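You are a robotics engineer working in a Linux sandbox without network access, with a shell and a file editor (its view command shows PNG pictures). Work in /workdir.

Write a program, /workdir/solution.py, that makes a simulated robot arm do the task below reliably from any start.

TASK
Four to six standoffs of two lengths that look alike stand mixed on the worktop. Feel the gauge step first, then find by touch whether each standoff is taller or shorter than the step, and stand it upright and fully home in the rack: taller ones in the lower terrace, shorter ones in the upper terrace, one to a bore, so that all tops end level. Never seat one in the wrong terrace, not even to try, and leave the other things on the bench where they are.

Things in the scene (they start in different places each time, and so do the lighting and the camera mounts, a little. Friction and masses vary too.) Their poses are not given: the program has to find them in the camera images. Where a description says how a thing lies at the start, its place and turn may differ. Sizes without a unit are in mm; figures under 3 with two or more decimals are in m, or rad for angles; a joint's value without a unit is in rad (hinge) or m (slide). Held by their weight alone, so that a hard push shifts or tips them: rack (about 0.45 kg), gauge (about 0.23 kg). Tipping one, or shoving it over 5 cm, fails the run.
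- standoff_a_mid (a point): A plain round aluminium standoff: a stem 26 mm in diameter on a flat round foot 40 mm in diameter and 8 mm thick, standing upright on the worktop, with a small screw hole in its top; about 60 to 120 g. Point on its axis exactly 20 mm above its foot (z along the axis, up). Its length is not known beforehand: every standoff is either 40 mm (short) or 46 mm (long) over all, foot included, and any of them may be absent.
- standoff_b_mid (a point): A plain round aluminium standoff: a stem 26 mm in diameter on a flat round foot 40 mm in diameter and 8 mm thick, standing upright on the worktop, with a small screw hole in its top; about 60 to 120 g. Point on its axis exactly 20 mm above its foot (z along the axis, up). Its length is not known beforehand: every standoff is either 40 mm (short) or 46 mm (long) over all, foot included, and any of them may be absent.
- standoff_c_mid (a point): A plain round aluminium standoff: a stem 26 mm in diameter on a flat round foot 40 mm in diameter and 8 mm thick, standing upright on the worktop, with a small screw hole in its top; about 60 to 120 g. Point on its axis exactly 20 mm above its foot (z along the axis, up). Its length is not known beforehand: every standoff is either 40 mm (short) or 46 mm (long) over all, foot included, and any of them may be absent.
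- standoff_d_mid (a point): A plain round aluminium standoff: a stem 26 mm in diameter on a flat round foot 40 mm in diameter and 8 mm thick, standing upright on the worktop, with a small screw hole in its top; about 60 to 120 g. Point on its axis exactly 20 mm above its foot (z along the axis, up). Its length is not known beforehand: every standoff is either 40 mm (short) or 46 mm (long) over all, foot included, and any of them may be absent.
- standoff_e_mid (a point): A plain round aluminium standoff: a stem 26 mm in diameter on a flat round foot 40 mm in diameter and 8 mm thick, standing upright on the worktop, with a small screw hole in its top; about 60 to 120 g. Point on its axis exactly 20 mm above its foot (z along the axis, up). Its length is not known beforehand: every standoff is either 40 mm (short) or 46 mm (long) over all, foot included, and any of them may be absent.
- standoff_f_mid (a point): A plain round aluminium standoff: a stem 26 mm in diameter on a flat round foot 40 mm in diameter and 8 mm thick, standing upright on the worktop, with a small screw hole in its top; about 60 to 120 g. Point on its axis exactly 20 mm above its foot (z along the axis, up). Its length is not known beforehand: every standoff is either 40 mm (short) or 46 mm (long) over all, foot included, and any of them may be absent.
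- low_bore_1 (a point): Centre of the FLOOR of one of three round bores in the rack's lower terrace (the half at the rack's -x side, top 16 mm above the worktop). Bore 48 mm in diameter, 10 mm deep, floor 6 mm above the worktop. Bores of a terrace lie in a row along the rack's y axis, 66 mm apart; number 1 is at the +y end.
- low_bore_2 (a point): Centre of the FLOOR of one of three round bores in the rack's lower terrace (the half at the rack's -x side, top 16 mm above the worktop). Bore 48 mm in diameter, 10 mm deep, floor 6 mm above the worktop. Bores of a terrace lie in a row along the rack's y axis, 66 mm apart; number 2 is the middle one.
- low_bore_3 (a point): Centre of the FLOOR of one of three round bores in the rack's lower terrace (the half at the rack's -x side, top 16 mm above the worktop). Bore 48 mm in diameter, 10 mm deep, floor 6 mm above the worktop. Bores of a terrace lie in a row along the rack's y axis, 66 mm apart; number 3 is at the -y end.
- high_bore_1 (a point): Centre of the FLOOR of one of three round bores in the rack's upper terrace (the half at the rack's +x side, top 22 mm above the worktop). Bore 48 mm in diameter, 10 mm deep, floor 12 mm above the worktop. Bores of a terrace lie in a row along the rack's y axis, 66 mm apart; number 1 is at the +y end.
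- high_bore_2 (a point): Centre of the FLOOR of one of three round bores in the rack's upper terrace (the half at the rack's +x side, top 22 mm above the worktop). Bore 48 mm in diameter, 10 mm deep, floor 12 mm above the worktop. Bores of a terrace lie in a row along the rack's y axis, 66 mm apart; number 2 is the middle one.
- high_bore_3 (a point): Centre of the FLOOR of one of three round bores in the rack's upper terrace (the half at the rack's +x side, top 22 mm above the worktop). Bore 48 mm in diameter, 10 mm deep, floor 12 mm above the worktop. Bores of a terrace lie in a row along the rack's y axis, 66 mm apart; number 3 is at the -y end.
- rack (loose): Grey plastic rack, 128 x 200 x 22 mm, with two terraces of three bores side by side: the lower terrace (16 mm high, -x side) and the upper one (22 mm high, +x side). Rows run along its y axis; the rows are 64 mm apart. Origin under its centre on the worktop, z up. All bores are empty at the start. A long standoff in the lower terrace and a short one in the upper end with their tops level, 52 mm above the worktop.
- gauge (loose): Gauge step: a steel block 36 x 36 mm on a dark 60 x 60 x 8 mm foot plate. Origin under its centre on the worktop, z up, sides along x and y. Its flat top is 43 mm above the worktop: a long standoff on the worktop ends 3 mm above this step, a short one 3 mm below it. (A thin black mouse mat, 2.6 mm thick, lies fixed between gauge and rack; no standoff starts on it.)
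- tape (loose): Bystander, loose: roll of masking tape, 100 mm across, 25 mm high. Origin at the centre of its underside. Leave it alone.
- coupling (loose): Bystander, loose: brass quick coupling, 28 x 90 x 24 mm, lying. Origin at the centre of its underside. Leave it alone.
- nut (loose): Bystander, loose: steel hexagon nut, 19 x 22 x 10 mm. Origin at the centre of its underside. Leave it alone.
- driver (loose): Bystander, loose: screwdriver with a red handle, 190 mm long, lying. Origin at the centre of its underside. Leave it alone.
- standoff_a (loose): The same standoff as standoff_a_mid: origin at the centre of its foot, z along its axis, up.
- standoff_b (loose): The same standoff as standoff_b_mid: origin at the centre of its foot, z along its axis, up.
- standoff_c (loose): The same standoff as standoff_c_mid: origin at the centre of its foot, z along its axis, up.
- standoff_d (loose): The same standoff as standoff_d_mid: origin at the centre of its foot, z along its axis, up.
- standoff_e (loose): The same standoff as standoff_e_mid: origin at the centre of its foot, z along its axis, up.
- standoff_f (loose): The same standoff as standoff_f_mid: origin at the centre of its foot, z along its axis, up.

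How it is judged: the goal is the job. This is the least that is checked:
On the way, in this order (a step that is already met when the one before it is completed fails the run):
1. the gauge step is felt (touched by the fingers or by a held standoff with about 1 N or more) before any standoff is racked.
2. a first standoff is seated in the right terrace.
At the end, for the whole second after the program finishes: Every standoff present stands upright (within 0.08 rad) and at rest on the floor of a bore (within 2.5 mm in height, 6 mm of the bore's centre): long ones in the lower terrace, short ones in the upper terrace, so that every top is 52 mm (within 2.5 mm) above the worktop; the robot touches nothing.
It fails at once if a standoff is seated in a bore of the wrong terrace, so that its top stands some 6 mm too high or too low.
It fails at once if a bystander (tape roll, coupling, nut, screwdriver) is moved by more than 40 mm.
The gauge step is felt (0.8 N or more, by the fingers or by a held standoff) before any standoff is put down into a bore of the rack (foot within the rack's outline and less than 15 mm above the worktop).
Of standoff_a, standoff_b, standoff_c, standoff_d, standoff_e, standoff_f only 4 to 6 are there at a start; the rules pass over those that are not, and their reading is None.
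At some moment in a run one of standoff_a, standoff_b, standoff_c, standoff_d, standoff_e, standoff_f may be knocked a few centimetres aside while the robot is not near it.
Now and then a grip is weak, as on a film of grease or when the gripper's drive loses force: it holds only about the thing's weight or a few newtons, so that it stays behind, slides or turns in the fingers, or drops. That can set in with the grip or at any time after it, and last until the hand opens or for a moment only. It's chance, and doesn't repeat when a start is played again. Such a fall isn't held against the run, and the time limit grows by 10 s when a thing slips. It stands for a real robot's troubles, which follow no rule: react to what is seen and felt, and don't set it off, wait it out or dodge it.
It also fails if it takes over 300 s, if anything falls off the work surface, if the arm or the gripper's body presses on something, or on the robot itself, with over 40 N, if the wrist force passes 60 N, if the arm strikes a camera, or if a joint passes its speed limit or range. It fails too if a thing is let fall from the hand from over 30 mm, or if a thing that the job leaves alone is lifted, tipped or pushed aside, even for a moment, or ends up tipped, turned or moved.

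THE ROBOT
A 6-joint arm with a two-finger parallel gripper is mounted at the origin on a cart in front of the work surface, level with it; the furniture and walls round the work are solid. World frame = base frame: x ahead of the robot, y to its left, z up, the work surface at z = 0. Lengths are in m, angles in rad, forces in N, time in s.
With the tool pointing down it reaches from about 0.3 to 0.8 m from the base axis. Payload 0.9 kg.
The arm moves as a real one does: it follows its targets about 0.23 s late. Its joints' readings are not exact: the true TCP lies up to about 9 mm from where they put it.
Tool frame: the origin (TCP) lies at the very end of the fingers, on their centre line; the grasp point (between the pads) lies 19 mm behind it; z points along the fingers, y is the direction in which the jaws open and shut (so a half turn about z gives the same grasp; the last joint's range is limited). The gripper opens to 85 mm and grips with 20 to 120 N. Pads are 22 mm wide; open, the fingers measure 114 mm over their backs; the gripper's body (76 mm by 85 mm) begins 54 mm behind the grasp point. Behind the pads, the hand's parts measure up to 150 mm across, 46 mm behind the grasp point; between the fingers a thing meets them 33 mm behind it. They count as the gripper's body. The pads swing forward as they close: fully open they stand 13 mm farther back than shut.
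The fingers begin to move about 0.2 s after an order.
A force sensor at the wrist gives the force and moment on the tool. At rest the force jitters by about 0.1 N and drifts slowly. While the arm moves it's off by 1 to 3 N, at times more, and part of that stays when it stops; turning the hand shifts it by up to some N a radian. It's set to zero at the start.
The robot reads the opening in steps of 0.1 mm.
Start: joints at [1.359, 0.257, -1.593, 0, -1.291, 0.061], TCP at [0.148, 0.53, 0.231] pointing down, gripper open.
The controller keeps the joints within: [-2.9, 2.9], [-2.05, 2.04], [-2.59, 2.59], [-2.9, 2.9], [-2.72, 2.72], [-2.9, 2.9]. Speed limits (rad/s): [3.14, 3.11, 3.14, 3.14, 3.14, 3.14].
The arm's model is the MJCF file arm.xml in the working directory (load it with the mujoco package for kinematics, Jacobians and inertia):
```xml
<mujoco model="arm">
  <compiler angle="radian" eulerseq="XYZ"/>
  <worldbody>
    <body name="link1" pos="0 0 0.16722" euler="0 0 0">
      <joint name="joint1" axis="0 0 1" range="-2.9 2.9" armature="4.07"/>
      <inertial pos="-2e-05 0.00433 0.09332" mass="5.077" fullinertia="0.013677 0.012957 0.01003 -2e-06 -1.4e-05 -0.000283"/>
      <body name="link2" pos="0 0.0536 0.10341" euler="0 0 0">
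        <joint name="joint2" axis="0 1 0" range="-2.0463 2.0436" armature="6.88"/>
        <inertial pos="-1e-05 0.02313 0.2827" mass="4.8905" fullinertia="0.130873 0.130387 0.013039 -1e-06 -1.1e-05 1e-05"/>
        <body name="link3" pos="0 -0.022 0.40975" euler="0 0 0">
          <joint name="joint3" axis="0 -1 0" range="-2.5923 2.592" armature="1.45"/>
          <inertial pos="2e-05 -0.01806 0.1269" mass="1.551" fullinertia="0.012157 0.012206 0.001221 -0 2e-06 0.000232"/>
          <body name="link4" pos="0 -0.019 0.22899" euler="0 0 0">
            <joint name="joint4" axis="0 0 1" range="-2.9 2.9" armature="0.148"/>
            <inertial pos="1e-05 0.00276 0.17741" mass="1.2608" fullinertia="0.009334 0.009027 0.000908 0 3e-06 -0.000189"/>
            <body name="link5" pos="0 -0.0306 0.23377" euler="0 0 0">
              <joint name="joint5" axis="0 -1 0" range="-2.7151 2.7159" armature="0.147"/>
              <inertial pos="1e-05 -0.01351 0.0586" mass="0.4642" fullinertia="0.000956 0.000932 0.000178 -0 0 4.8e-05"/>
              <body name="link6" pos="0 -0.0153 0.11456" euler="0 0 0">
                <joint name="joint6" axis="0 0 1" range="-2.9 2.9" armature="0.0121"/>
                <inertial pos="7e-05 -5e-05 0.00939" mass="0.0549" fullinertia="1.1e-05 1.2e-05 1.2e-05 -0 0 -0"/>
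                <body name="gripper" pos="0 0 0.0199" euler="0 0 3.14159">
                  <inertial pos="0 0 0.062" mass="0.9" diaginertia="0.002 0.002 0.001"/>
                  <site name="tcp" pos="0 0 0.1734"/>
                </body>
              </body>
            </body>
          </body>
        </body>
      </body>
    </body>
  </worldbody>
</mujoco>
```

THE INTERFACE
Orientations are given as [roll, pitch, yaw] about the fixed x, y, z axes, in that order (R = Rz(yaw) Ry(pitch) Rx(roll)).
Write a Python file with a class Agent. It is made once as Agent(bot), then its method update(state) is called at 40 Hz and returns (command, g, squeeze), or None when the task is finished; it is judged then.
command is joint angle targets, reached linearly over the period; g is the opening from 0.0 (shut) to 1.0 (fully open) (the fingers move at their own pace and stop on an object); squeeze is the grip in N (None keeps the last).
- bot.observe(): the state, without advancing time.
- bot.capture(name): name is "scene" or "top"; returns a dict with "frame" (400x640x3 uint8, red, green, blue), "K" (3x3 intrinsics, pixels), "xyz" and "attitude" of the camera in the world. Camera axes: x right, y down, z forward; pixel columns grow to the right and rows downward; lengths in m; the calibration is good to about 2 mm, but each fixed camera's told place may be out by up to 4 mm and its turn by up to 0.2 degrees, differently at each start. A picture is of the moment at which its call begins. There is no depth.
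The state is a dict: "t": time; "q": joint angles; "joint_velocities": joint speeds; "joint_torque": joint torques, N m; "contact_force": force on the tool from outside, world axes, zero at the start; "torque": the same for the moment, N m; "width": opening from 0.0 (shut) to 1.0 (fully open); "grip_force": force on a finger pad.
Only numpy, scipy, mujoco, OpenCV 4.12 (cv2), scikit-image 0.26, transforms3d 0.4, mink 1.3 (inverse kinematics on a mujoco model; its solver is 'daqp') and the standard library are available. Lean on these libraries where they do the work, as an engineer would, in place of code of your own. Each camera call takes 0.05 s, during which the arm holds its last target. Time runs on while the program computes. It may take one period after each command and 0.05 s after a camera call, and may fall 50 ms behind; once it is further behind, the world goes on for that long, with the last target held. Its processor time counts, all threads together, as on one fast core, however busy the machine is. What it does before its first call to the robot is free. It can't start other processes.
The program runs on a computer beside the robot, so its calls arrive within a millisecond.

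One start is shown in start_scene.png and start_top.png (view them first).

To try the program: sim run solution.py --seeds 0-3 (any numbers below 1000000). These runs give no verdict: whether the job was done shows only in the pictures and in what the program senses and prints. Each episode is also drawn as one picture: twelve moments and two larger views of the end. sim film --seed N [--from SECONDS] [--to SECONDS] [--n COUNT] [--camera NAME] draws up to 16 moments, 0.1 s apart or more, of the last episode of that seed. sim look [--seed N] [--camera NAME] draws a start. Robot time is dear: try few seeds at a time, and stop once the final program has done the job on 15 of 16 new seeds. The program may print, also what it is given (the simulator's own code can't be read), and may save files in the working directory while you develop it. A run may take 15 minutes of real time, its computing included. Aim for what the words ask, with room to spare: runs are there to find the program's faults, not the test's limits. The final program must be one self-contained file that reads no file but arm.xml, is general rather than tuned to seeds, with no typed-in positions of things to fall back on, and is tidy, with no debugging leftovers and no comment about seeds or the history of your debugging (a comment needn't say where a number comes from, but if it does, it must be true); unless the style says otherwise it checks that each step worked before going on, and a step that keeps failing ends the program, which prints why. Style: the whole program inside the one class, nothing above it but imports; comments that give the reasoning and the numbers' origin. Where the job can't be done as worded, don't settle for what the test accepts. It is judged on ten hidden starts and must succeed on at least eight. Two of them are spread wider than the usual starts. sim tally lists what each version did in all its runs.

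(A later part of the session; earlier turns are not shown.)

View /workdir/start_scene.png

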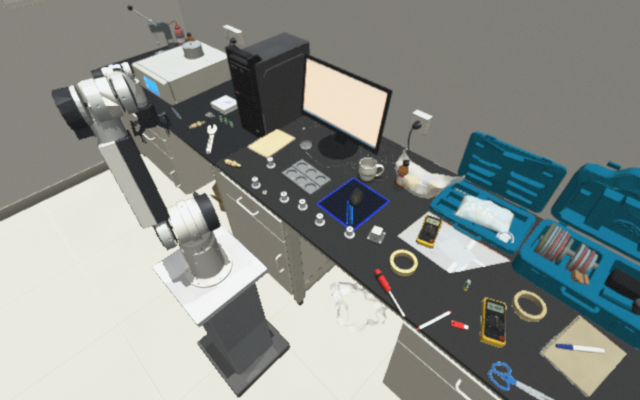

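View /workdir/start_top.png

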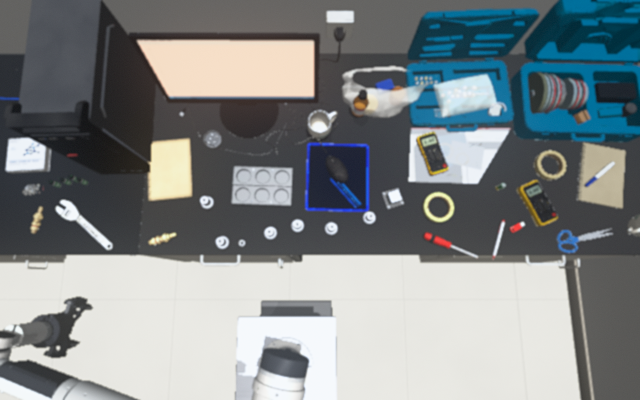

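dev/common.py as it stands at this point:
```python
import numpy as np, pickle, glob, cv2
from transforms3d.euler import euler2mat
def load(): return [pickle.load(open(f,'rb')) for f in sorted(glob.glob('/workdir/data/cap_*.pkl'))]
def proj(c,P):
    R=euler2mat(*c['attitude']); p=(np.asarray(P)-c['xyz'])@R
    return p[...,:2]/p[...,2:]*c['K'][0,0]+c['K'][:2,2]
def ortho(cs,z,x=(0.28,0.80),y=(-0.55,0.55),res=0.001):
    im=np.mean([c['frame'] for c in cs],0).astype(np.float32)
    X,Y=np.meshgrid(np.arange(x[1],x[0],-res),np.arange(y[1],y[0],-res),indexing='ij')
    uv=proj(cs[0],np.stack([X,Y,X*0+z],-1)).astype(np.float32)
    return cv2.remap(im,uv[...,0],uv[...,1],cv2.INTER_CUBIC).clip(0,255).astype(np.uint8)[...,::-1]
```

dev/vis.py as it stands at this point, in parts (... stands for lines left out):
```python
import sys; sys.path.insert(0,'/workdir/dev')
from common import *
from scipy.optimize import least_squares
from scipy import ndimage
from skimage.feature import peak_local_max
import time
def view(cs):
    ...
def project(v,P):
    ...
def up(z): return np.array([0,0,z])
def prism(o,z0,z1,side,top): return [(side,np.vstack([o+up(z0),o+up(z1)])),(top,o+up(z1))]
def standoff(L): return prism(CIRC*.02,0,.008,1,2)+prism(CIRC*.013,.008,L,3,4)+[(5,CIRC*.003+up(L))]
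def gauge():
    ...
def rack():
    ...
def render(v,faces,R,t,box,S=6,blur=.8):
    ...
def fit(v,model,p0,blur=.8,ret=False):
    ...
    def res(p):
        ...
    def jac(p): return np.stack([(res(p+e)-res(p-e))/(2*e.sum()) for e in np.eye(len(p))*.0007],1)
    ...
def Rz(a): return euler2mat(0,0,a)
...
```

```bash
cd /workdir; cat > solution.py <<'E'
import cv2
import mink
import mujoco
import numpy as np
from scipy import ndimage
from scipy.optimize import least_squares
from scipy.spatial.transform import Rotation
from skimage.feature import peak_local_max
from skimage.graph import route_through_array


class Agent:
    """Sorts standoffs into the two terraces of a rack by feeling their height.

    The job is one generator, `work`, that yields a command per control period.
    It feels the gauge step and then repeats: look, feel one standoff, centre
    it in the hand, carry it, seat it. Every round starts from a fresh picture,
    so a standoff that was knocked aside or dropped is simply found again.

    Two frames are in use, and they differ by up to some 15 mm. Places of things
    are in the top camera's frame; hand poses are in the frame of the arm's
    joint readings. `to_arm` and `worktop_z` link them, and are learnt on the way.
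    """

    class Setback(Exception):
        """A step did not work; it may after another look."""

    # Sizes from the task description, in m.
    FOOT_R, FOOT_H, STEM_R = 0.020, 0.008, 0.013
    SHORT, LONG, STEP = 0.040, 0.046, 0.043
    BORE_R, BORE_DEPTH, RACK_H = 0.024, 0.010, 0.022
    BORES = np.array([[x, y, z] for x, z in ((-0.032, 0.006), (0.032, 0.012))
                      for y in (0.066, 0.0, -0.066)])  # floors; lower terrace first
    CLUTTER_H = 0.025       # the tape roll, tallest of the bystanders with a given height
    STROKE = 0.085
    PAD_HALF = 0.011
    FINGER_THICK = 0.0145   # (114 mm over the backs - 85 mm opening) / 2
    DT = 1 / 40

    # Measured on this arm: a rigid contact peaks at up to 2 N per mm/s, and the
    # force reading wanders by about 0.5 N in a slow move. So touches are made
    # at FEEL speed (some 15 N), and moves that just might touch at WARY speed.
    FEEL, WARY, CARRY, FREE = 0.008, 0.018, 0.11, 0.30
    TOUCH_N = 2.5
    JOINT_SPEED = 2.2       # rad/s, 70 % of the limit
    PINCH_N, GRIP_N = 20.0, 35.0

    HANG = 0.016            # fingertips over the foot's underside: 6 mm clear of a bore's rim
    CARRY_H = 0.060         # a carried foot clears seated tops (52 mm)
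    TRAVEL_H = 0.105        # the empty hand clears everything and leaves it in view
    PARK = np.array([0.20, 0.33, 0.13])  # off the bench, out of both cameras' way
    MAX_SETBACKS = 4        # in a row

    # Maps of the bench cover what the arm can reach, in 2 mm cells.
    CELL = 0.002
    GRID = np.stack(np.meshgrid(np.arange(0.28, 0.80, CELL), np.arange(-0.62, 0.62, CELL),
                                indexing="ij"), -1)

    UP = np.array([0.0, 0.0, 1.0])
    CIRCLE = np.stack([np.cos(np.arange(25) * np.pi / 12), np.sin(np.arange(25) * np.pi / 12),
                       np.zeros(25)], 1)
    SQUARE = np.array([[1.0, 1, 0], [-1, 1, 0], [-1, -1, 0], [1, -1, 0]])

    def __init__(self, bot):
        cv2.setNumThreads(1)
        self.bot = bot
        model = mujoco.MjModel.from_xml_path("arm.xml")
        self.ik = mink.Configuration(model)
        self.fk = mink.Configuration(model)
        self.task = mink.FrameTask("tcp", "site", position_cost=1.0, orientation_cost=0.3)
        self.limits = [mink.ConfigurationLimit(model)]

        self.state = bot.observe()
        self.ik.update(self.state["q"])
        start = self.ik.get_transform_frame_to_world("tcp", "site")
        self.pos = start.translation().copy()
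        self.rot = Rotation.from_matrix(start.rotation().as_matrix())
        self.opening, self.squeeze = 0.0, self.PINCH_N
        self.holding = False

        self.offsets = []       # (place seen, arm's place - place seen)
        self.levels = []        # (place, arm's z on touching the worktop there)
        self.let_go_at = None   # arm's place of a centred standoff, until it is next seen
        self.job = self.work()

    def update(self, state):
        self.state = state
        try:
            return next(self.job, None)
        except (self.Setback, RuntimeError) as why:
            self.say(f"giving up: {why}")
            return None

    def say(self, text):
        print(f"[{self.state['t']:5.1f} s] {text}")

    # ------------------------------------------------------------------ the job

    def work(self):
        self.survey()
        self.gauge_top = None
        setbacks = 0
        while len(self.seated) < self.count:
            racked = len(self.seated)
            try:
                if self.gauge_top is None:
                    yield from self.feel_gauge()
                    continue
                if len(self.loose) + racked < self.count:
                    raise self.Setback("a standoff is missing from the picture")
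                if not self.offsets:
                    yield from self.calibrate()
                else:
                    yield from self.sort_one()
            except self.Setback as why:
                self.say(f"setback: {why}")
            calibrated = bool(self.offsets)
            yield from self.park()
            self.look()
            if len(self.seated) > racked or bool(self.offsets) > calibrated:
                setbacks = 0
            else:
                setbacks += 1
                if setbacks > self.MAX_SETBACKS:
                    raise RuntimeError(f"{setbacks} rounds in a row brought no progress")
        self.say(f"done: all {self.count} standoffs are seated")

    def feel_gauge(self):
        """Touch the step and the worktop beside it."""
        xy = self.gauge[:2]
        yield from self.hover(xy, self.gauge[2])
        top = yield from self.touch(self.STEP, 0.012)   # the arm may be 9 mm out
        if top is None:
            raise self.Setback("the fingers did not meet the gauge step")
        yield from self.feel_worktop(xy, top - self.STEP)
        step = top - self.worktop_z(xy)
        if abs(step - self.STEP) > 0.0015:
            self.levels.pop()
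            raise self.Setback(f"the gauge step felt {step * 1e3:.1f} mm high")
        self.gauge_top = top
        self.say(f"gauge step felt: {step * 1e3:.1f} mm")

    def feel_worktop(self, near, expected):
        """Touch bare worktop close to a thing.

        The arm's height error changes by millimetres across the bench, as much
        as the lengths differ, so each height is taken from a level close by.
        """
        spot = self.clear_spot(near)
        yaws, cost = self.rate_yaws(spot, 0.0, 0.045)
        yield from self.hover(spot, yaws[np.argmin(cost)])
        level = yield from self.touch(expected, 0.008)
        if level is None:
            raise self.Setback("the fingers did not meet the worktop")
        self.levels.append((spot, level))

    def calibrate(self):
        """Centre a standoff under the hand and leave it there for the camera to see."""
        def awkwardness(xy):
            room = min(np.linalg.norm(xy - other) for other in self.loose + [self.gauge[:2]]
                       if other is not xy)
            return np.linalg.norm(xy - self.rack[:2]) - 4 * min(room, 0.095)

        xy = min(self.loose, key=awkwardness)
        level = self.worktop_z(xy) + 0.004  # not yet felt here, so stay clear of the foot
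        yield from self.hover(xy, self.yaw())
        centred = yield from self.grip(xy, level, level + self.LONG, 0.062, self.PINCH_N)
        yield from self.release(centred, 0.050)

    def sort_one(self):
        """Feel the standoff nearest the rack and seat it in its terrace."""
        xy = min(self.loose, key=lambda p: np.linalg.norm(p - self.rack[:2]))
        if min(np.linalg.norm(xy - spot) for spot, _ in self.levels) > 0.085:
            yield from self.feel_worktop(xy, self.worktop_z(xy))
        level = self.worktop_z(xy)
        yield from self.hover(xy, self.plan_grip(xy, 0.050)[0])
        top = yield from self.touch(level + self.STEP, 0.009)
        if top is None:
            raise self.Setback("the fingers did not meet the standoff")
        excess = (top - level) - (self.gauge_top - self.worktop_z(self.gauge[:2]))
        self.say(f"standoff at {xy.round(3)} ends {excess * 1e3:+.1f} mm from the step")

        centred = yield from self.grip(xy, level, top, 0.050, self.GRIP_N)
        hang = self.tcp()[2] - level
        yield from self.lift(level + hang + self.CARRY_H)
        # Only a reading within 1.5 mm of +3 or -3, taken on bare worktop, is trusted.
        if abs(abs(excess) - 0.003) > 0.0015 or self.fixed_heights[self.cell(xy)] > 0:
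            yield from self.set_down(xy, hang)
            raise self.Setback("its height is in doubt; it was moved to be felt again")
        yield from self.seat(xy, range(3) if excess > 0 else range(3, 6), hang, centred)

    def seat(self, start, terrace, hang, centred):
        """Carry the held standoff to a free bore and lower it on to the floor."""
        bores = self.bores()
        free = [k for k in terrace if k not in self.seated]
        if not free:
            yield from self.set_down(start, hang)
            raise self.Setback("its terrace is full")
        # The middle bore first, so that no later standoff has to pass over a seated one.
        k = min(free, key=lambda k: (k % 3 != 1, np.linalg.norm(bores[k, :2] - start)))
        xy = bores[k, :2]
        wrong = [bores[j, :2] for j in range(6) if j not in terrace]
        yield from self.carry(start, xy, wrong, self.rack[2])

        # Down slowly all the way: a standoff that has slid in the fingers lands early.
        home = self.worktop_z(xy) + bores[k, 2] + hang
        met = yield from self.lower(home + self.BORE_DEPTH + 0.003, self.WARY)
        if met is None:
            met = yield from self.lower(home - 0.004, self.FEEL)
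        early = self.tcp()[2] - home
        # On the rim it would stop a whole bore's depth early, or more.
        if early > 0.6 * self.BORE_DEPTH:
            yield from self.lift(home - bores[k, 2] + self.CARRY_H)
            yield from self.set_down(xy, hang, wrong)
            raise self.Setback(f"it stopped {early * 1e3:.0f} mm above the bore's floor")
        yield from self.release(centred and met is not None, 0.042)
        self.say(f"let go in bore {k % 3 + 1} of the {'lower' if k < 3 else 'upper'} terrace, "
                 f"{early * 1e3:+.1f} mm from the expected depth")

    def set_down(self, start, hang, avoid=()):
        """Stand the held standoff on a clear piece of worktop."""
        spot = self.clear_spot(start)
        yield from self.carry(start, spot, avoid, self.yaw())
        yield from self.lower(self.worktop_z(spot) + hang - 0.005, self.WARY)
        yield from self.release(False, 0.050)

    # ----------------------------------------------------------------- handling

    def grip(self, xy, level, top, opening, force):
        """Grip an upright standoff from above. Returns whether it is centred both ways.

        Closing jaws centre the stem only along their own direction, so a light
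        pinch comes first and the grip follows a quarter turn later. That leaves
        the bore's whole 4 mm of play for the error in finding the bore.
        """
        yaw, pinch_h, turn_h, grip_h = self.plan_grip(xy, opening)
        highest = top - level - 0.008       # the pads need some stem to hold
        if grip_h > highest:
            raise self.Setback("there is no room for the fingers beside the standoff")
        centred = pinch_h <= highest
        yield from self.move_z(top + 0.006)
        yield from self.turn(yaw if centred else yaw + np.pi / 2)
        yield from self.jaws(opening)
        if centred:
            yield from self.straddle(level + pinch_h)
            yield from self.close(self.PINCH_N)
            yield from self.jaws(opening)
            yield from self.move_z(level + turn_h)
            yield from self.turn(yaw + np.pi / 2)
        yield from self.straddle(level + grip_h)
        yield from self.close(force)
        return centred

    def straddle(self, z):
        if (yield from self.lower(z, self.WARY)) is not None:
            raise self.Setback("a finger came down on something")
        yield from self.settle()

    def close(self, force):
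        """Close at 50 mm/s, so that the standoff is slid to the middle, not flicked."""
        self.squeeze = force
        while self.opening > 2 * self.STEM_R - 0.006:
            self.opening -= 0.05 * self.DT
            yield from self.step()
        self.opening = 0.0
        yield from self.wait(0.4)
        if not self.stem_in_hand():
            raise self.Setback(f"the jaws closed to {self.gap() * 1e3:.0f} mm, not on a stem")

    def gap(self):
        return self.state["width"] * self.STROKE

    def stem_in_hand(self):
        return abs(self.gap() - 2 * self.STEM_R) < 0.004

    def jaws(self, opening):
        self.opening = opening
        for _ in range(60):
            yield from self.step()
            if abs(self.gap() - opening) < 0.002:
                return
        raise self.Setback("the jaws did not reach their opening")

    def lift(self, z):
        self.holding = True
        yield from self.move_z(z, 0.07)
        yield from self.settle(0.002)

    def carry(self, start, goal, avoid, yaw):
        path = np.array([np.r_[self.to_arm(p), self.pos[2]]
                         for p in self.route(start, goal, avoid)[1:]])
        yield from self.move(path, self.hand(yaw, goal), self.CARRY)
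        yield from self.settle(0.001)

    def release(self, centred, opening):
        self.holding = False
        self.let_go_at = self.tcp()[:2] if centred else None
        yield from self.jaws(opening)

    def touch(self, expected, margin):
        """With shut fingers, feel for a surface within `margin` of a height."""
        yield from self.move_z(expected + margin, 0.10)
        yield from self.settle(0.0015)
        return (yield from self.lower(expected - margin, self.FEEL))

    def lower(self, z, speed):
        """Go down to z or to a contact. Returns the height of the contact, or None.

        The force reading is offset by earlier moves, so it is compared with its
        own recent level, and a rise counts only if it lasts once the arm stops.
        """
        recent = [self.state["contact_force"][2]]
        trailing = 12   # periods for the arm to catch up after the last target
        while trailing:
            if self.pos[2] <= z:
                trailing -= 1
            self.pos[2] = min(self.pos[2], max(z, self.pos[2] - speed * self.DT))
            yield from self.step()
            base = np.median(recent[-20:])
            if self.state["contact_force"][2] - base > self.TOUCH_N:
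                self.pos[2] = self.tcp()[2] - 0.0005
                yield from self.wait(0.1)
                if self.state["contact_force"][2] - base > self.TOUCH_N:
                    return self.tcp()[2]
            recent.append(self.state["contact_force"][2])
        return None

    def hover(self, xy, yaw):
        """Bring the shut fingers over a place, and check that nothing near it has moved."""
        yield from self.move_z(self.TRAVEL_H - 0.025)
        self.opening = 0.0
        yield from self.move([np.r_[self.to_arm(xy), self.TRAVEL_H]], self.hand(yaw, xy), self.FREE)
        yield from self.jaws(0.0)
        self.check_unmoved(xy)

    def park(self):
        if self.gap() > self.opening + 0.004:   # shut on something: do not take it along
            yield from self.release(False, min(self.gap() + 0.020, self.STROKE))
        yield from self.move_z(self.TRAVEL_H)
        yield from self.move([self.PARK], self.hand(self.yaw(), self.PARK), self.FREE)
        yield from self.settle(0.003)

    # ------------------------------------------------------------------- motion

    def tcp(self):
        self.fk.update(self.state["q"])
        return self.fk.get_transform_frame_to_world("tcp", "site").translation().copy()

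    def yaw(self):
        jaw = self.rot.apply([0, 1, 0])
        return np.arctan2(jaw[0], -jaw[1])

    def hand(self, yaw, at):
        """Pointing down with this yaw, or half a turn on if that suits the last joint.

        That joint stands at about (bearing of the hand - yaw) and stops at 2.9 rad.
        """
        bearing = np.arctan2(at[1], at[0])
        choices = [y for y in yaw + np.pi * np.arange(-3, 4) if abs(bearing - y) < 2.0]
        best = min(choices, key=lambda y: abs(y - self.yaw()))
        return Rotation.from_euler("xyz", [np.pi, 0, best])

    def step(self):
        """Command the present target, over several periods if a joint would be too fast."""
        before = self.ik.q.copy()
        self.task.set_target(mink.SE3.from_rotation_and_translation(
            mink.SO3.from_matrix(self.rot.as_matrix()), self.pos))
        for _ in range(10):
            if np.linalg.norm(self.task.compute_error(self.ik)) < 2e-5:
                break
            speed = mink.solve_ik(self.ik, [self.task], 1.0, "daqp", 1e-8, limits=self.limits)
            self.ik.integrate_inplace(speed, 1.0)
        else:
            raise RuntimeError(f"the arm cannot reach {self.pos.round(3)}")
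        change = self.ik.q - before
        periods = int(np.abs(change).max() / (self.JOINT_SPEED * self.DT)) + 1
        for k in range(1, periods + 1):
            yield before + change * k / periods, self.opening / self.STROKE, self.squeeze
        if self.holding and self.gap() < self.STEM_R:
            self.holding = False
            raise self.Setback("the standoff slipped out of the fingers")

    def wait(self, seconds):
        for _ in range(round(seconds / self.DT)):
            yield from self.step()

    def settle(self, within=0.0005):
        for _ in range(60):
            if np.linalg.norm(self.tcp() - self.pos) < within:
                return
            yield from self.step()
        raise self.Setback("the arm is held off its target")

    def move(self, points, rot, speed):
        """Follow a polyline with a minimum-jerk profile; `speed` is the mean."""
        path = np.vstack([self.pos, points])
        along = np.r_[0, np.cumsum(np.linalg.norm(np.diff(path, axis=0), axis=1))]
        start, turn = self.rot, (rot * self.rot.inv()).as_rotvec()
        if along[-1] < 1e-4 and np.linalg.norm(turn) < 1e-3:
            return
        periods = int(max(along[-1] / speed, np.linalg.norm(turn) / 1.3, 0.4) / self.DT)
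        for u in np.arange(1, periods + 1) / periods:
            s = u ** 3 * (10 - 15 * u + 6 * u * u)
            self.pos = np.array([np.interp(s * along[-1], along, c) for c in path.T])
            self.rot = Rotation.from_rotvec(s * turn) * start
            yield from self.step()

    def move_z(self, z, speed=0.15):
        yield from self.move([np.r_[self.pos[:2], z]], self.rot, speed)

    def turn(self, yaw):
        yield from self.move([self.pos], self.hand(yaw, self.pos), self.FREE)

    # ------------------------------------------- from the camera's frame to the arm's

    @staticmethod
    def blend(samples, xy, noise):
        """Gaussian-process mean of an error that is some 6 mm large and changes by
        about 1 mm in 100 mm, as small angle errors of joints and camera make it."""
        places, values = (np.array(column) for column in zip(*samples))

        def kernel(a):
            return 0.006 ** 2 * np.exp(-((a[:, None] - places) ** 2).sum(-1) / (2 * 0.6 ** 2))

        weights = np.linalg.solve(kernel(places) + noise ** 2 * np.eye(len(places)), values)
        return (kernel(xy[None]) @ weights)[0]

    def to_arm(self, xy):
        return xy + self.blend(self.offsets, xy, 0.0007) if self.offsets else xy

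    def worktop_z(self, xy):
        return self.blend(self.levels, xy, 0.0002)

    # ----------------------------------------------------------------- planning

    def cell(self, xy):
        index = np.round((np.asarray(xy) - self.GRID[0, 0]) / self.CELL).astype(int)
        return tuple(np.moveaxis(np.clip(index, 0, np.array(self.GRID.shape[:2]) - 1), -1, 0))

    def distance_to(self, places):
        """Map of the distance to the nearest of some places."""
        distance = np.full(self.GRID.shape[:2], np.inf)
        for x, y in places:
            distance = np.minimum(distance, np.hypot(self.GRID[..., 0] - x, self.GRID[..., 1] - y))
        return distance

    def others(self, xy):
        """The standing standoffs, but for one at this place."""
        return [p for p in self.loose + list(self.seated.values())
                if np.linalg.norm(p - xy) > self.STEM_R]

    def heights(self, xy):
        """Map of how high things stand, without the standoff at this place."""
        distance = self.distance_to(self.others(xy))
        heights = np.maximum(self.fixed_heights, self.FOOT_H * (distance < self.FOOT_R))
        return np.where(distance < self.STEM_R, self.LONG + self.BORES[0, 2], heights)

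    def height_under(self, heights, xy, yaw, inner, outer, margin):
        """The highest thing under two strips, pad wide, along the jaws' direction."""
        half = np.arange(max(inner - margin, 0), outer + margin + self.CELL, self.CELL)
        across = np.linspace(-1, 1, 15) * (self.PAD_HALF + margin)
        u, v = np.meshgrid(across, np.r_[half, -half])
        c, s = np.cos(yaw), np.sin(yaw)
        return heights[self.cell(xy + np.stack([c * u - s * v, s * u + c * v], -1))].max()

    def rate_yaws(self, xy, inner, outer):
        """Twelve yaws and their cost: things under the fingers, less so those just beside."""
        heights, yaws = self.heights(xy), np.arange(12) * np.pi / 12
        cost = [sum(weight * self.height_under(heights, xy, yaw, inner, outer, margin)
                    for margin, weight in ((0.003, 4), (0.009, 1), (0.015, 0.3))) for yaw in yaws]
        return yaws, np.array(cost)

    def plan_grip(self, xy, opening):
        """Yaw of the pinch, and fingertip heights for pinch, quarter turn and grip."""
        inner, outer = opening / 2, opening / 2 + self.FINGER_THICK
        yaws, cost = self.rate_yaws(xy, inner, outer)
        k = np.argmin(cost + 2 * np.roll(cost, 6))
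        heights = self.heights(xy)
        margin = 0.003 if self.offsets else 0.008
        tips = np.array([max(self.HANG, 0.004 + self.height_under(heights, xy, yaw, inner, outer,
                                                                  margin)) for yaw in yaws])
        return yaws[k], tips[k], tips.max(), tips[(k + 6) % 12]

    def clear_spot(self, near):
        """Bare worktop close to a place, with room for the hand (never mat or paper)."""
        tall = self.distance_to(self.loose + list(self.seated.values()) + [self.gauge[:2]])
        usable = (self.room > 0.030) & (tall > 0.065)
        if not usable.any():
            raise RuntimeError("there is no clear piece of worktop")
        # The arm's height error changes most with its reach, so keep the reach alike.
        reach = np.linalg.norm(self.GRID, axis=-1) - np.linalg.norm(near)
        cost = np.where(usable, self.distance_to([near]) + 0.5 * np.abs(reach), np.inf)
        return self.GRID[np.unravel_index(cost.argmin(), cost.shape)]

    def route(self, start, goal, avoid):
        """A path on which a dropped standoff would land flat, and in no wrong bore."""
        cost = 1.0 + 2 * (self.room < self.FOOT_R + 0.004)
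        cost += 20 * (self.distance_to(self.others(start) + [self.gauge[:2]]) < 0.048)
        cost += 20 * (self.distance_to(avoid) < 0.040)
        cost += 50 * ~ndimage.binary_erosion(self.bench, iterations=18)
        ends = [np.array(self.cell(p)) // 2 for p in (start, goal)]
        cells, _ = route_through_array(cost[::2, ::2], *ends)
        path = self.GRID[::2, ::2][tuple(np.transpose(cells))]
        path = np.vstack([[start] * 12, path, [goal] * 12])
        return np.vstack([ndimage.gaussian_filter1d(path, 3, axis=0, mode="nearest")[::2], goal])

    # ------------------------------------------------------------------- vision

    def capture(self, name):
        shot = self.bot.capture(name)
        return {"rgb": shot["frame"].astype(np.float32), "K": shot["K"], "xyz": shot["xyz"],
                "R": Rotation.from_euler("xyz", shot["attitude"]).as_matrix()}

    @staticmethod
    def project(view, points):
        p = (points - view["xyz"]) @ view["R"] @ view["K"].T
        return p[..., :2] / p[..., 2:]

    def plan_view(self, view, image, z):
        """A picture resampled on to the map, true for things at height z."""
        uv = self.project(view, np.dstack([self.GRID, np.full(self.GRID.shape[:2], z)]))
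        return cv2.remap(image, uv.astype(np.float32), None, cv2.INTER_LINEAR)

    # A solid is a list of faces, back to front. Each is (shade number, points) and is
    # drawn as the points' convex hull, or the overlap of two hulls. Shade 0 is the ground.

    def prism(self, outline, bottom, top, side_shade, top_shade):
        upper = outline + top * self.UP
        return [(side_shade, np.vstack([outline + bottom * self.UP, upper])), (top_shade, upper)]

    @staticmethod
    def posed(faces, rotvec, origin):
        matrix = Rotation.from_rotvec(rotvec).as_matrix()
        return [(shade, *(p @ matrix.T + origin for p in hulls)) for shade, *hulls in faces]

    def standoff_faces(self, length):
        """Shades: 1 sides, 2 top, 3 screw hole, 4-11 the foot in sectors, as the stem's
        shadow darkens some of them."""
        rim = self.CIRCLE * self.FOOT_R
        faces = self.prism(rim, 0, self.FOOT_H, 1, 1)[:1]
        faces += [(4 + k, np.vstack([rim[3 * k:3 * k + 4], [0, 0, 0]]) + self.FOOT_H * self.UP)
                  for k in range(8)]
        faces += self.prism(self.CIRCLE * self.STEM_R, self.FOOT_H, length, 1, 2)
        return faces + [(3, self.CIRCLE * 0.003 + length * self.UP)]

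    def gauge_faces(self):
        """Shades: 1 sides, 2 step, 3 foot plate, 4 the screws seen in its corners."""
        faces = self.prism(self.SQUARE * 0.030, 0, 0.008, 1, 3)
        faces += [(4, self.CIRCLE * 0.004 + c * 0.024 + 0.009 * self.UP) for c in self.SQUARE]
        return faces + self.prism(self.SQUARE * 0.018, 0.008, self.STEP, 1, 2)

    def rack_faces(self):
        """Shades: 1 sides, 2 terraces, 3 bore walls, 4 bore floors."""
        faces, bottom = [], 0.0
        for row in (self.BORES[:3], self.BORES[3:]):
            top = row[0, 2] + self.BORE_DEPTH
            faces += self.prism(self.SQUARE * [0.032, 0.100, 0] + [row[0, 0], 0, 0],
                                bottom, top, 1, 2)
            for centre in row:
                floor = self.CIRCLE * self.BORE_R + centre
                rim = floor + self.BORE_DEPTH * self.UP
                faces += [(3, rim), (4, rim, floor)]
            bottom = top
        return faces

    def render(self, view, faces, corner, size):
        """Each shade's share of each pixel of a window, blurred as the lens blurs."""
        fine = 6
        shades = np.zeros(size[::-1] * fine, np.uint8)
        for shade, *hulls in faces:
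            hulls = [cv2.convexHull(((self.project(view, p) - corner + 0.5) * fine - 0.5)
                                    .astype(np.float32)) for p in hulls]
            outline = hulls[0] if len(hulls) == 1 else cv2.intersectConvexConvex(*hulls)[1]
            if outline is not None:
                cv2.fillConvexPoly(shades, np.round(outline * 16).astype(np.int32), shade, 8, 4)
        shares = [cv2.resize((shades == k).astype(np.float32), tuple(size),
                             interpolation=cv2.INTER_AREA)
                  for k in range(max(face[0] for face in faces) + 1)]
        return cv2.GaussianBlur(np.dstack(shares), (0, 0), 0.8)

    def fit(self, views, solid, guess):
        """Fit solid(parameters) to pictures. Returns parameters, misfit and shades.

        A pixel spans over 3 mm, so places come from matching a whole rendering.
        The shades are solved for at each try, which makes the lighting immaterial.
        The misfit is the rms residual over the contrast in the window. Grey values
        are raised to the power 1.5, with which (and a blur of 0.8 pixel) renderings
        matched this camera's pictures best.
        """
        windows = []
        for view in views:
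            faces = solid(guess)
            uv = self.project(view, np.vstack([face[1] for face in faces]))
            corner = np.floor(uv.min(0)).astype(int) - 3
            size = np.ceil(uv.max(0)).astype(int) + 4 - corner
            box = np.s_[corner[1]:corner[1] + size[1], corner[0]:corner[0] + size[0]]
            keep = ndimage.binary_dilation(self.render(view, faces, corner, size)[..., 0] < 0.5,
                                           iterations=2)
            grey = (view["rgb"][box].mean(2)[keep] / 255) ** 1.5
            ground = (view["empty"][box].mean(2)[keep] / 255) ** 1.5 if "empty" in view else 1.0
            windows.append((view, corner, size, keep, grey, ground))

        def compare(parameters):
            faces, residuals, shades = solid(parameters), [], []
            for view, corner, size, keep, grey, ground in windows:
                shares = self.render(view, faces, corner, size)[keep].astype(float)
                shares[:, 0] *= ground / np.mean(ground)
                # A slight pull to the mean keeps barely visible faces in bounds.
                shades.append(np.linalg.solve(shares.T @ shares + 0.05 * np.eye(shares.shape[1]),
                                              shares.T @ grey + 0.05 * grey.mean()))
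                residuals.append((shares @ shades[-1] - grey) / (grey.std() + 1e-3))
            return np.concatenate(residuals), shades[0]

        def slopes(parameters):     # in steps larger than the rendering's grain
            return np.stack([compare(parameters + d)[0] - compare(parameters - d)[0]
                             for d in 0.0007 * np.eye(len(guess))], 1) / 0.0014

        best = least_squares(lambda p: compare(p)[0], guess, slopes, loss="soft_l1", f_scale=0.15,
                             x_scale=0.002, ftol=1e-3, max_nfev=8).x
        residuals, shades = compare(best)
        return best, np.sqrt(np.mean(residuals ** 2)), shades

    def fit_flat(self, view, faces, guess, radius):
        """Fit x, y and yaw; the yaw is scaled by a radius to be a length too."""
        scale = np.array([1, 1, radius])
        pose, misfit, shades = self.fit(
            [view], lambda p: self.posed(faces, self.UP * p[2] / radius, np.r_[p[:2], 0]),
            guess * scale)
        return pose / scale, misfit, shades

    def fit_standoff(self, view, xy, z=0.0, length=STEP):
        """The place of an upright standoff near xy with its foot at z, or None."""
        faces = self.standoff_faces(length)
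        xy, misfit, shades = self.fit(
            [view], lambda p: self.posed(faces, np.zeros(3), np.r_[p, z]), xy)
        ground, _, top, hole = shades[:4]
        bright = min(top, np.median(shades[4:])) > 1.1 * ground
        return xy if misfit < 0.45 and bright and hole < 0.6 * top else None

    def blobs(self, mask):
        """Centres of the parts of a map mask that are about as wide as a foot."""
        width = ndimage.distance_transform_edt(mask) * self.CELL
        peaks = peak_local_max(ndimage.gaussian_filter(width, 1), min_distance=8,
                               threshold_abs=self.STEM_R)
        return [self.GRID[i, j] for i, j in peaks if width[i, j] < 0.036]

    def survey(self):
        """From the start pose, find rack, gauge and standoffs, and map the rest."""
        top, self.scene = self.capture("top"), self.capture("scene")
        plan = self.plan_view(top, top["rgb"], 0.012)
        # All three are pale and colourless on a dark worktop, which fills most of the map.
        pale = (plan.mean(2) > np.median(plan) + 30) & (plan.min(2) > 0.72 * plan.max(2))
        pale = ndimage.binary_closing(pale)
        self.rack = self.find_rack(top, pale)

        self.loose, self.seated, gauges = [], {}, []
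        for xy in self.blobs(pale | ndimage.binary_closing(pale, iterations=2)):
            if np.linalg.norm(self.bores()[:, :2] - xy, axis=1).min() < 0.045:
                continue
            standoff = self.fit_standoff(top, xy)
            if standoff is not None:
                if all(np.linalg.norm(standoff - p) > self.FOOT_R for p in self.loose):
                    self.loose.append(standoff)
                continue
            for yaw in (-0.5, 0.0, 0.5):
                pose, misfit, (ground, _, step, plate, _) = self.fit_flat(
                    top, self.gauge_faces(), np.r_[xy, yaw], 0.03)
                if plate - ground < 0.5 * (step - ground):   # bright step on a dark plate
                    gauges.append((misfit, pose))
        misfit, self.gauge = min(gauges, key=lambda g: g[0], default=(np.inf, None))
        if misfit > 0.5:
            raise RuntimeError("the gauge is not in the picture")
        self.count = len(self.loose)
        if not 4 <= self.count <= 6:
            raise RuntimeError(f"{self.count} standoffs are in the picture, not four to six")

        self.empty = self.paint_out(top)
        self.map_bench(top)
        self.say(f"{self.count} standoffs; rack at {self.rack.round(3)}, "
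                 f"gauge at {self.gauge.round(3)}")

    def find_rack(self, top, pale):
        """The pale rectangle of the right size with bores in it, tried both ways round."""
        disc = cv2.getStructuringElement(cv2.MORPH_ELLIPSE, (31, 31))
        large = cv2.morphologyEx(ndimage.binary_fill_holes(pale).astype(np.uint8),
                                 cv2.MORPH_OPEN, disc)
        racks = []
        for contour in cv2.findContours(large, cv2.RETR_EXTERNAL, cv2.CHAIN_APPROX_SIMPLE)[0]:
            (j, i), sides, angle = cv2.minAreaRect(contour)
            if np.abs(np.sort(sides) * self.CELL - [0.128, 0.200]).max() > 0.03:
                continue
            xy = self.GRID[0, 0] + self.CELL * np.array([i, j])
            yaw = -np.radians(angle if sides[0] > sides[1] else angle - 90)
            for turn in (0, np.pi):
                pose, misfit, (_, _, terrace, wall, _) = self.fit_flat(
                    top, self.rack_faces(), np.r_[xy, yaw + turn], 0.1)
                if wall < 0.8 * terrace:
                    racks.append((misfit, pose))
        if not racks:
            raise RuntimeError("the rack is not in the picture")
        return min(racks, key=lambda r: r[0])[1]

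    def bores(self):
        return Rotation.from_rotvec(self.UP * self.rack[2]).apply(self.BORES) + [*self.rack[:2], 0]

    def paint_out(self, view):
        """The picture as it would be without the loose standoffs."""
        mask = np.zeros(view["rgb"].shape[:2], np.uint8)
        body = np.vstack([face[1] for face in self.standoff_faces(self.LONG)])
        for xy in self.loose:
            outline = cv2.convexHull(self.project(view, body + [*xy, 0]).round().astype(np.int32))
            cv2.fillConvexPoly(mask, outline, 1)
        mask = cv2.dilate(mask, cv2.getStructuringElement(cv2.MORPH_ELLIPSE, (5, 5))) > 0
        ground = ndimage.percentile_filter(view["rgb"], 30, (7, 7, 1)) if False else None
        empty = view["rgb"].copy()
        labels, count = ndimage.label(mask)
        for k in range(1, count + 1):
            ring = ndimage.binary_dilation(labels == k, iterations=2) & ~mask
            empty[labels == k] = np.median(view["rgb"][ring], axis=0)
        return empty

    def map_bench(self, top):
        """Map the bare worktop, the bench's outline and the height of what stays put."""
        plan = self.plan_view(top, self.empty, 0.0)
        # Bare worktop is the largest area without edges; the mat's border shuts the mat out.
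        edges = ndimage.gaussian_gradient_magnitude(plan, 1.0, axes=(0, 1)).max(2) > 2.5
        labels, _ = ndimage.label(ndimage.binary_opening(~edges, iterations=2))
        bare = labels == 1 + np.bincount(labels.ravel())[1:].argmax()
        self.room = ndimage.distance_transform_edt(bare) * self.CELL
        hull = cv2.convexHull(cv2.findNonZero(bare.astype(np.uint8)))
        self.bench = cv2.fillConvexPoly(np.zeros(bare.shape, np.uint8), hull, 1) > 0

        # Shadows are not obstacles, so only what is brighter than the worktop near it counts.
        nearest = ndimage.distance_transform_edt(~bare, return_distances=False, return_indices=True)
        things = ndimage.binary_fill_holes((plan - plan[tuple(nearest)]).max(2) > 35) & self.bench
        self.fixed_heights = np.where(self.distance_to([self.gauge[:2]]) < 0.026, self.STEP,
                                      self.CLUTTER_H * things)

    def look(self):
        """From the parked pose, find which standoffs are seated and where the others stand."""
        top, self.scene = self.capture("top"), self.capture("scene")
        top["empty"] = self.empty
        self.seated, self.loose = {}, []
        for k, (x, y, floor) in enumerate(self.bores()):
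            xy = self.fit_standoff(top, np.array([x, y]), floor, self.LONG if k < 3 else self.SHORT)
            if xy is not None and np.hypot(*(xy - [x, y])) < 0.005:
                self.seated[k] = xy
        new = self.plan_view(top, (top["rgb"] - self.empty).mean(2), 0.012) > 25
        for xy in self.blobs(ndimage.binary_fill_holes(ndimage.binary_closing(new)) & self.bench):
            if np.linalg.norm(self.bores()[:, :2] - xy, axis=1).min() > 0.045:
                xy = self.fit_standoff(top, xy)
                if xy is not None and all(np.linalg.norm(xy - p) > self.FOOT_R for p in self.loose):
                    self.loose.append(xy)

        # A standoff let go centred shows where the hand really was.
        if self.let_go_at is not None:
            for xy in self.loose + list(self.seated.values()):
                surprise = np.linalg.norm(self.let_go_at - self.to_arm(xy))
                if surprise < (0.005 if self.offsets else 0.018):
                    self.offsets.append((xy, self.let_go_at - xy))
            self.let_go_at = None

    def check_unmoved(self, xy):
        self.capture("scene")
E
sed -i '/if False else None/d' solution.py
cat > dev/off.py <<'E'
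import sys,time; sys.path.insert(0,'/workdir'); sys.path.insert(0,'/workdir/dev')
from common import *
from solution import Agent
np.set_printoptions(precision=3,suppress=True,linewidth=200)
class Bot:
    def __init__(s,d): s.d=d
    def observe(s): return s.d['st']
    def capture(s,n): return s.d[n][0]
if __name__=='__main__':
  ims=[]
  for i,d in enumerate(load()):
    a=Agent(Bot(d)); t=time.process_time()
    try: a.survey()
    except RuntimeError as e: print(i,e); continue
    t1=time.process_time(); l0=a.loose; a.look(); t2=time.process_time()
    print(i,'t %.2f %.2f'%(t1-t,t2-t1),len(a.loose),a.seated,max(min(np.linalg.norm(p-q) for q in l0) for p in a.loose).round(4))
    top=a.capture('top'); im=a.plan_view(top,top['rgb'],0)[...,::-1].copy()
    im[a.room>.03]+=(0,30,0); im[a.fixed_heights>0]=im[a.fixed_heights>0]*.5+(0,0,100); im[~a.bench]*=.4
    im=im.clip(0,255).astype(np.uint8)
    c=lambda p:tuple(int(k) for k in a.cell(p)[::-1])
    B=a.bores()
    for n,p in enumerate(a.loose+[a.gauge[:2]]):
        cv2.circle(im,c(p),10,(255,0,0)); s=a.clear_spot(p); cv2.line(im,c(p),c(s),(0,255,255))
        if n<3:
          r=a.route(p,B[4 if n%2 else 1,:2],B[:3,:2] if n%2 else B[3:,:2]); cv2.polylines(im,[np.array([c(q) for q in r])],False,(255,255,0))
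    print('   ',[np.round(np.array(a.plan_grip(p,.05)[1:])*1e3).astype(int).tolist() for p in a.loose])
    ims.append(im[::-1,::-1])
  ims+=[ims[0]*0]*(-len(ims)%3)
  cv2.imwrite('/tmp/a.png',np.vstack([np.hstack(ims[i:i+3]) for i in range(0,len(ims),3)]))
E
OMP_NUM_THREADS=1 python3 dev/off.py
```

View /tmp/a.png

```text
[  0.0 s] 4 standoffs; rack at [0.564 0.071 0.165], gauge at [ 0.518 -0.359  0.022]
0 t 4.56 0.40 4 {} 0.0
    [[16, 29, 16], [16, 16, 16], [29, 29, 29], [29, 29, 16]]
[  0.0 s] 5 standoffs; rack at [ 0.605  0.181 -0.174], gauge at [ 0.567 -0.339  0.18 ]
1 t 4.06 0.42 5 {} 0.0
    [[16, 16, 16], [16, 16, 16], [16, 16, 16], [16, 29, 16], [16, 16, 16]]
[  0.0 s] 6 standoffs; rack at [0.59  0.155 0.086], gauge at [ 0.527 -0.355  0.272]
2 t 2.64 0.42 6 {} 0.0001
    [[16, 29, 16], [16, 16, 16], [16, 16, 16], [16, 16, 16], [16, 16, 16], [29, 29, 16]]
3 7 standoffs are in the picture, not four to six
[  0.0 s] 6 standoffs; rack at [ 0.595  0.122 -0.18 ], gauge at [ 0.538 -0.353 -0.281]
4 t 3.00 0.39 6 {} 0.0
    [[16, 16, 16], [16, 16, 16], [16, 16, 16], [16, 16, 16], [16, 29, 16], [16, 16, 16]]
[  0.0 s] 5 standoffs; rack at [0.588 0.174 0.024], gauge at [ 0.566 -0.37  -0.108]
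5 t 3.47 0.38 4 {} 0.0
    [[16, 16, 16], [29, 29, 16], [16, 16, 16], [16, 16, 16]]
[  0.0 s] 6 standoffs; rack at [ 0.603  0.103 -0.008], gauge at [ 0.558 -0.366  0.143]
6 t 4.88 0.53 6 {} 0.0001
    [[16, 16, 16], [16, 16, 16], [16, 16, 16], [16, 16, 16], [16, 16, 16], [16, 29, 16]]
[  0.0 s] 5 standoffs; rack at [0.603 0.061 0.117], gauge at [ 0.537 -0.39   0.263]
7 t 5.06 0.42 5 {} 0.0
    [[16, 16, 16], [29, 29, 16], [16, 16, 16], [16, 16, 16], [16, 16, 16]]
[  0.0 s] 5 standoffs; rack at [ 0.592  0.089 -0.153], gauge at [ 0.535 -0.36   0.211]
8 t 2.78 0.43 5 {} 0.0001
    [[16, 16, 16], [16, 16, 16], [16, 16, 16], [16, 16, 16], [16, 16, 16]]
[  0.0 s] 6 standoffs; rack at [ 0.587  0.059 -0.039], gauge at [ 0.519 -0.381  0.341]
9 t 6.84 0.50 6 {} 0.0001
    [[16, 16, 16], [16, 16, 16], [16, 16, 16], [16, 16, 16], [16, 29, 16], [16, 16, 16]]
[  0.0 s] 5 standoffs; rack at [ 0.615  0.123 -0.244], gauge at [ 0.558 -0.335  0.288]
10 t 4.58 0.39 5 {} 0.0001
    [[16, 16, 16], [16, 16, 16], [16, 29, 16], [16, 16, 16], [29, 29, 16]]
[  0.0 s] 4 standoffs; rack at [0.616 0.141 0.175], gauge at [ 0.347 -0.469  1.598]
11 t 2.37 0.43 4 {} 0.0
    [[16, 16, 16], [16, 16, 16], [29, 29, 16], [29, 29, 16]]
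12 7 standoffs are in the picture, not four to six
[  0.0 s] 6 standoffs; rack at [0.614 0.178 0.155], gauge at [ 0.539 -0.341 -0.237]
13 t 6.61 0.49 6 {} 0.0001
    [[16, 29, 16], [16, 16, 16], [16, 16, 16], [29, 29, 16], [16, 16, 16], [16, 16, 16]]
[  0.0 s] 4 standoffs; rack at [ 0.607  0.076 -0.27 ], gauge at [ 0.564 -0.432  0.371]
14 t 1.67 0.61 4 {} 0.0
    [[16, 16, 16], [16, 16, 16], [16, 16, 16], [16, 16, 16]]
[  0.0 s] 4 standoffs; rack at [ 0.545  0.132 -0.085], gauge at [ 0.47  -0.332 -0.366]
15 t 3.90 0.43 4 {} 0.0
    [[29, 29, 16], [16, 16, 16], [16, 16, 16], [16, 16, 16]]
[  0.0 s] 5 standoffs; rack at [0.509 0.174 0.224], gauge at [ 0.448 -0.348 -0.308]
16 t 3.39 0.36 5 {} 0.0
    [[16, 29, 16], [29, 29, 16], [16, 16, 16], [29, 29, 16], [29, 29, 16]]
[  0.0 s] 6 standoffs; rack at [ 0.586  0.193 -0.159], gauge at [ 0.545 -0.339 -0.18 ]
17 t 5.63 0.49 6 {} 0.0001
    [[29, 29, 16], [16, 16, 16], [16, 16, 16], [29, 29, 16], [16, 16, 16], [29, 29, 16]]
[  0.0 s] 4 standoffs; rack at [0.608 0.171 0.109], gauge at [ 0.559 -0.334 -0.049]
18 t 3.82 0.47 4 {} 0.0
    [[16, 16, 16], [29, 29, 16], [16, 16, 16], [16, 16, 16]]
[  0.0 s] 6 standoffs; rack at [ 0.595  0.146 -0.201], gauge at [ 0.523 -0.337  0.176]
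19 t 3.92 0.45 6 {} 0.0
    [[16, 16, 16], [16, 16, 16], [29, 29, 16], [16, 16, 16], [16, 16, 16], [16, 16, 16]]
```

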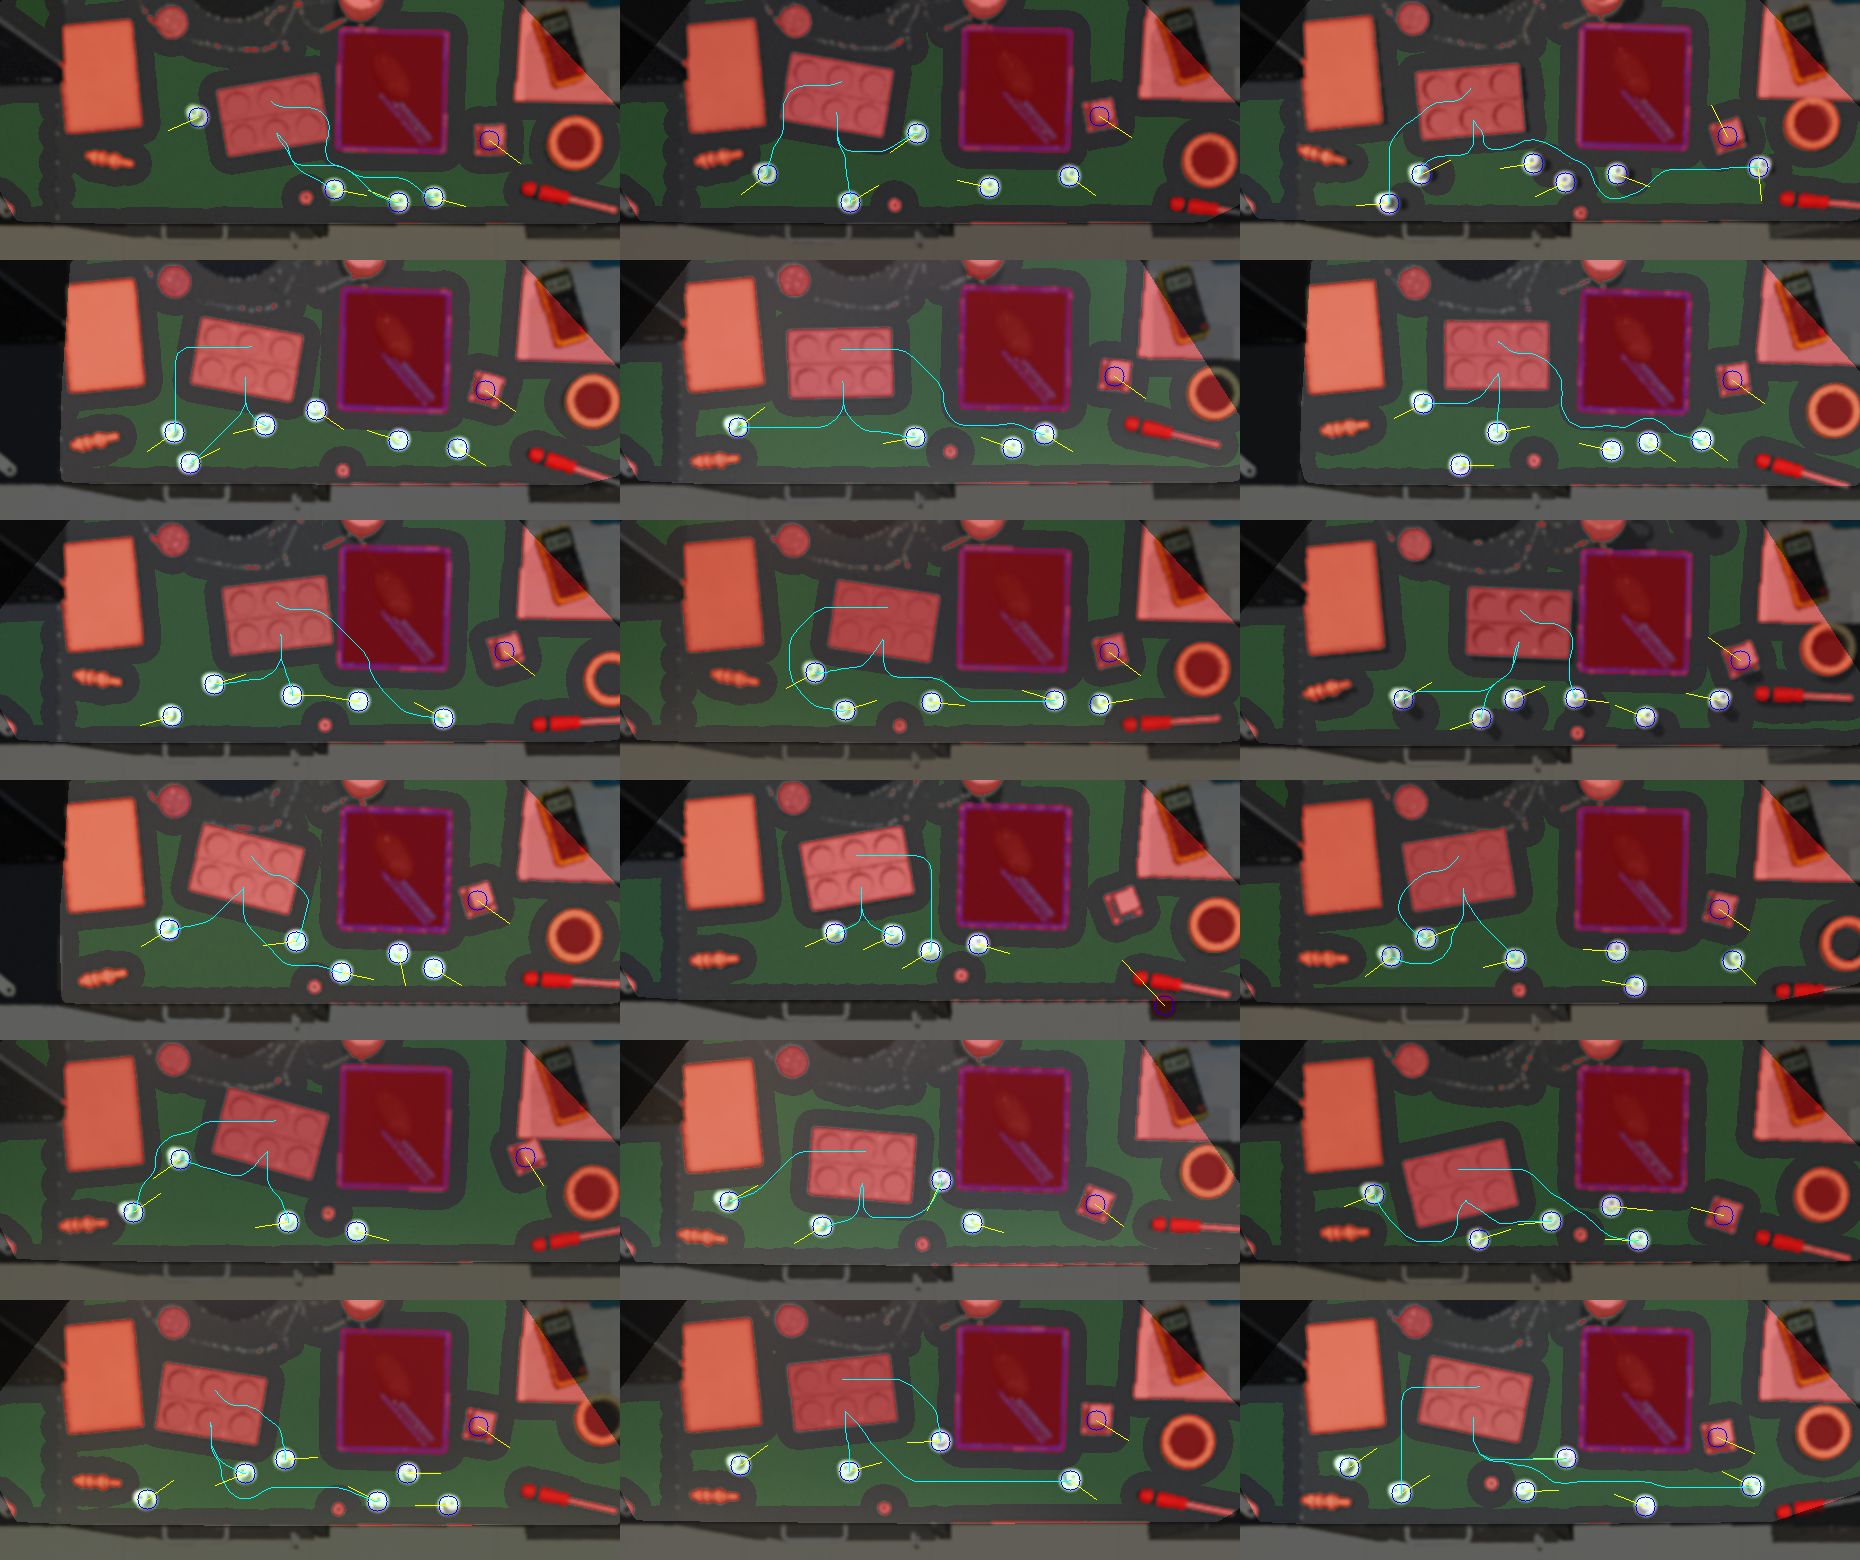

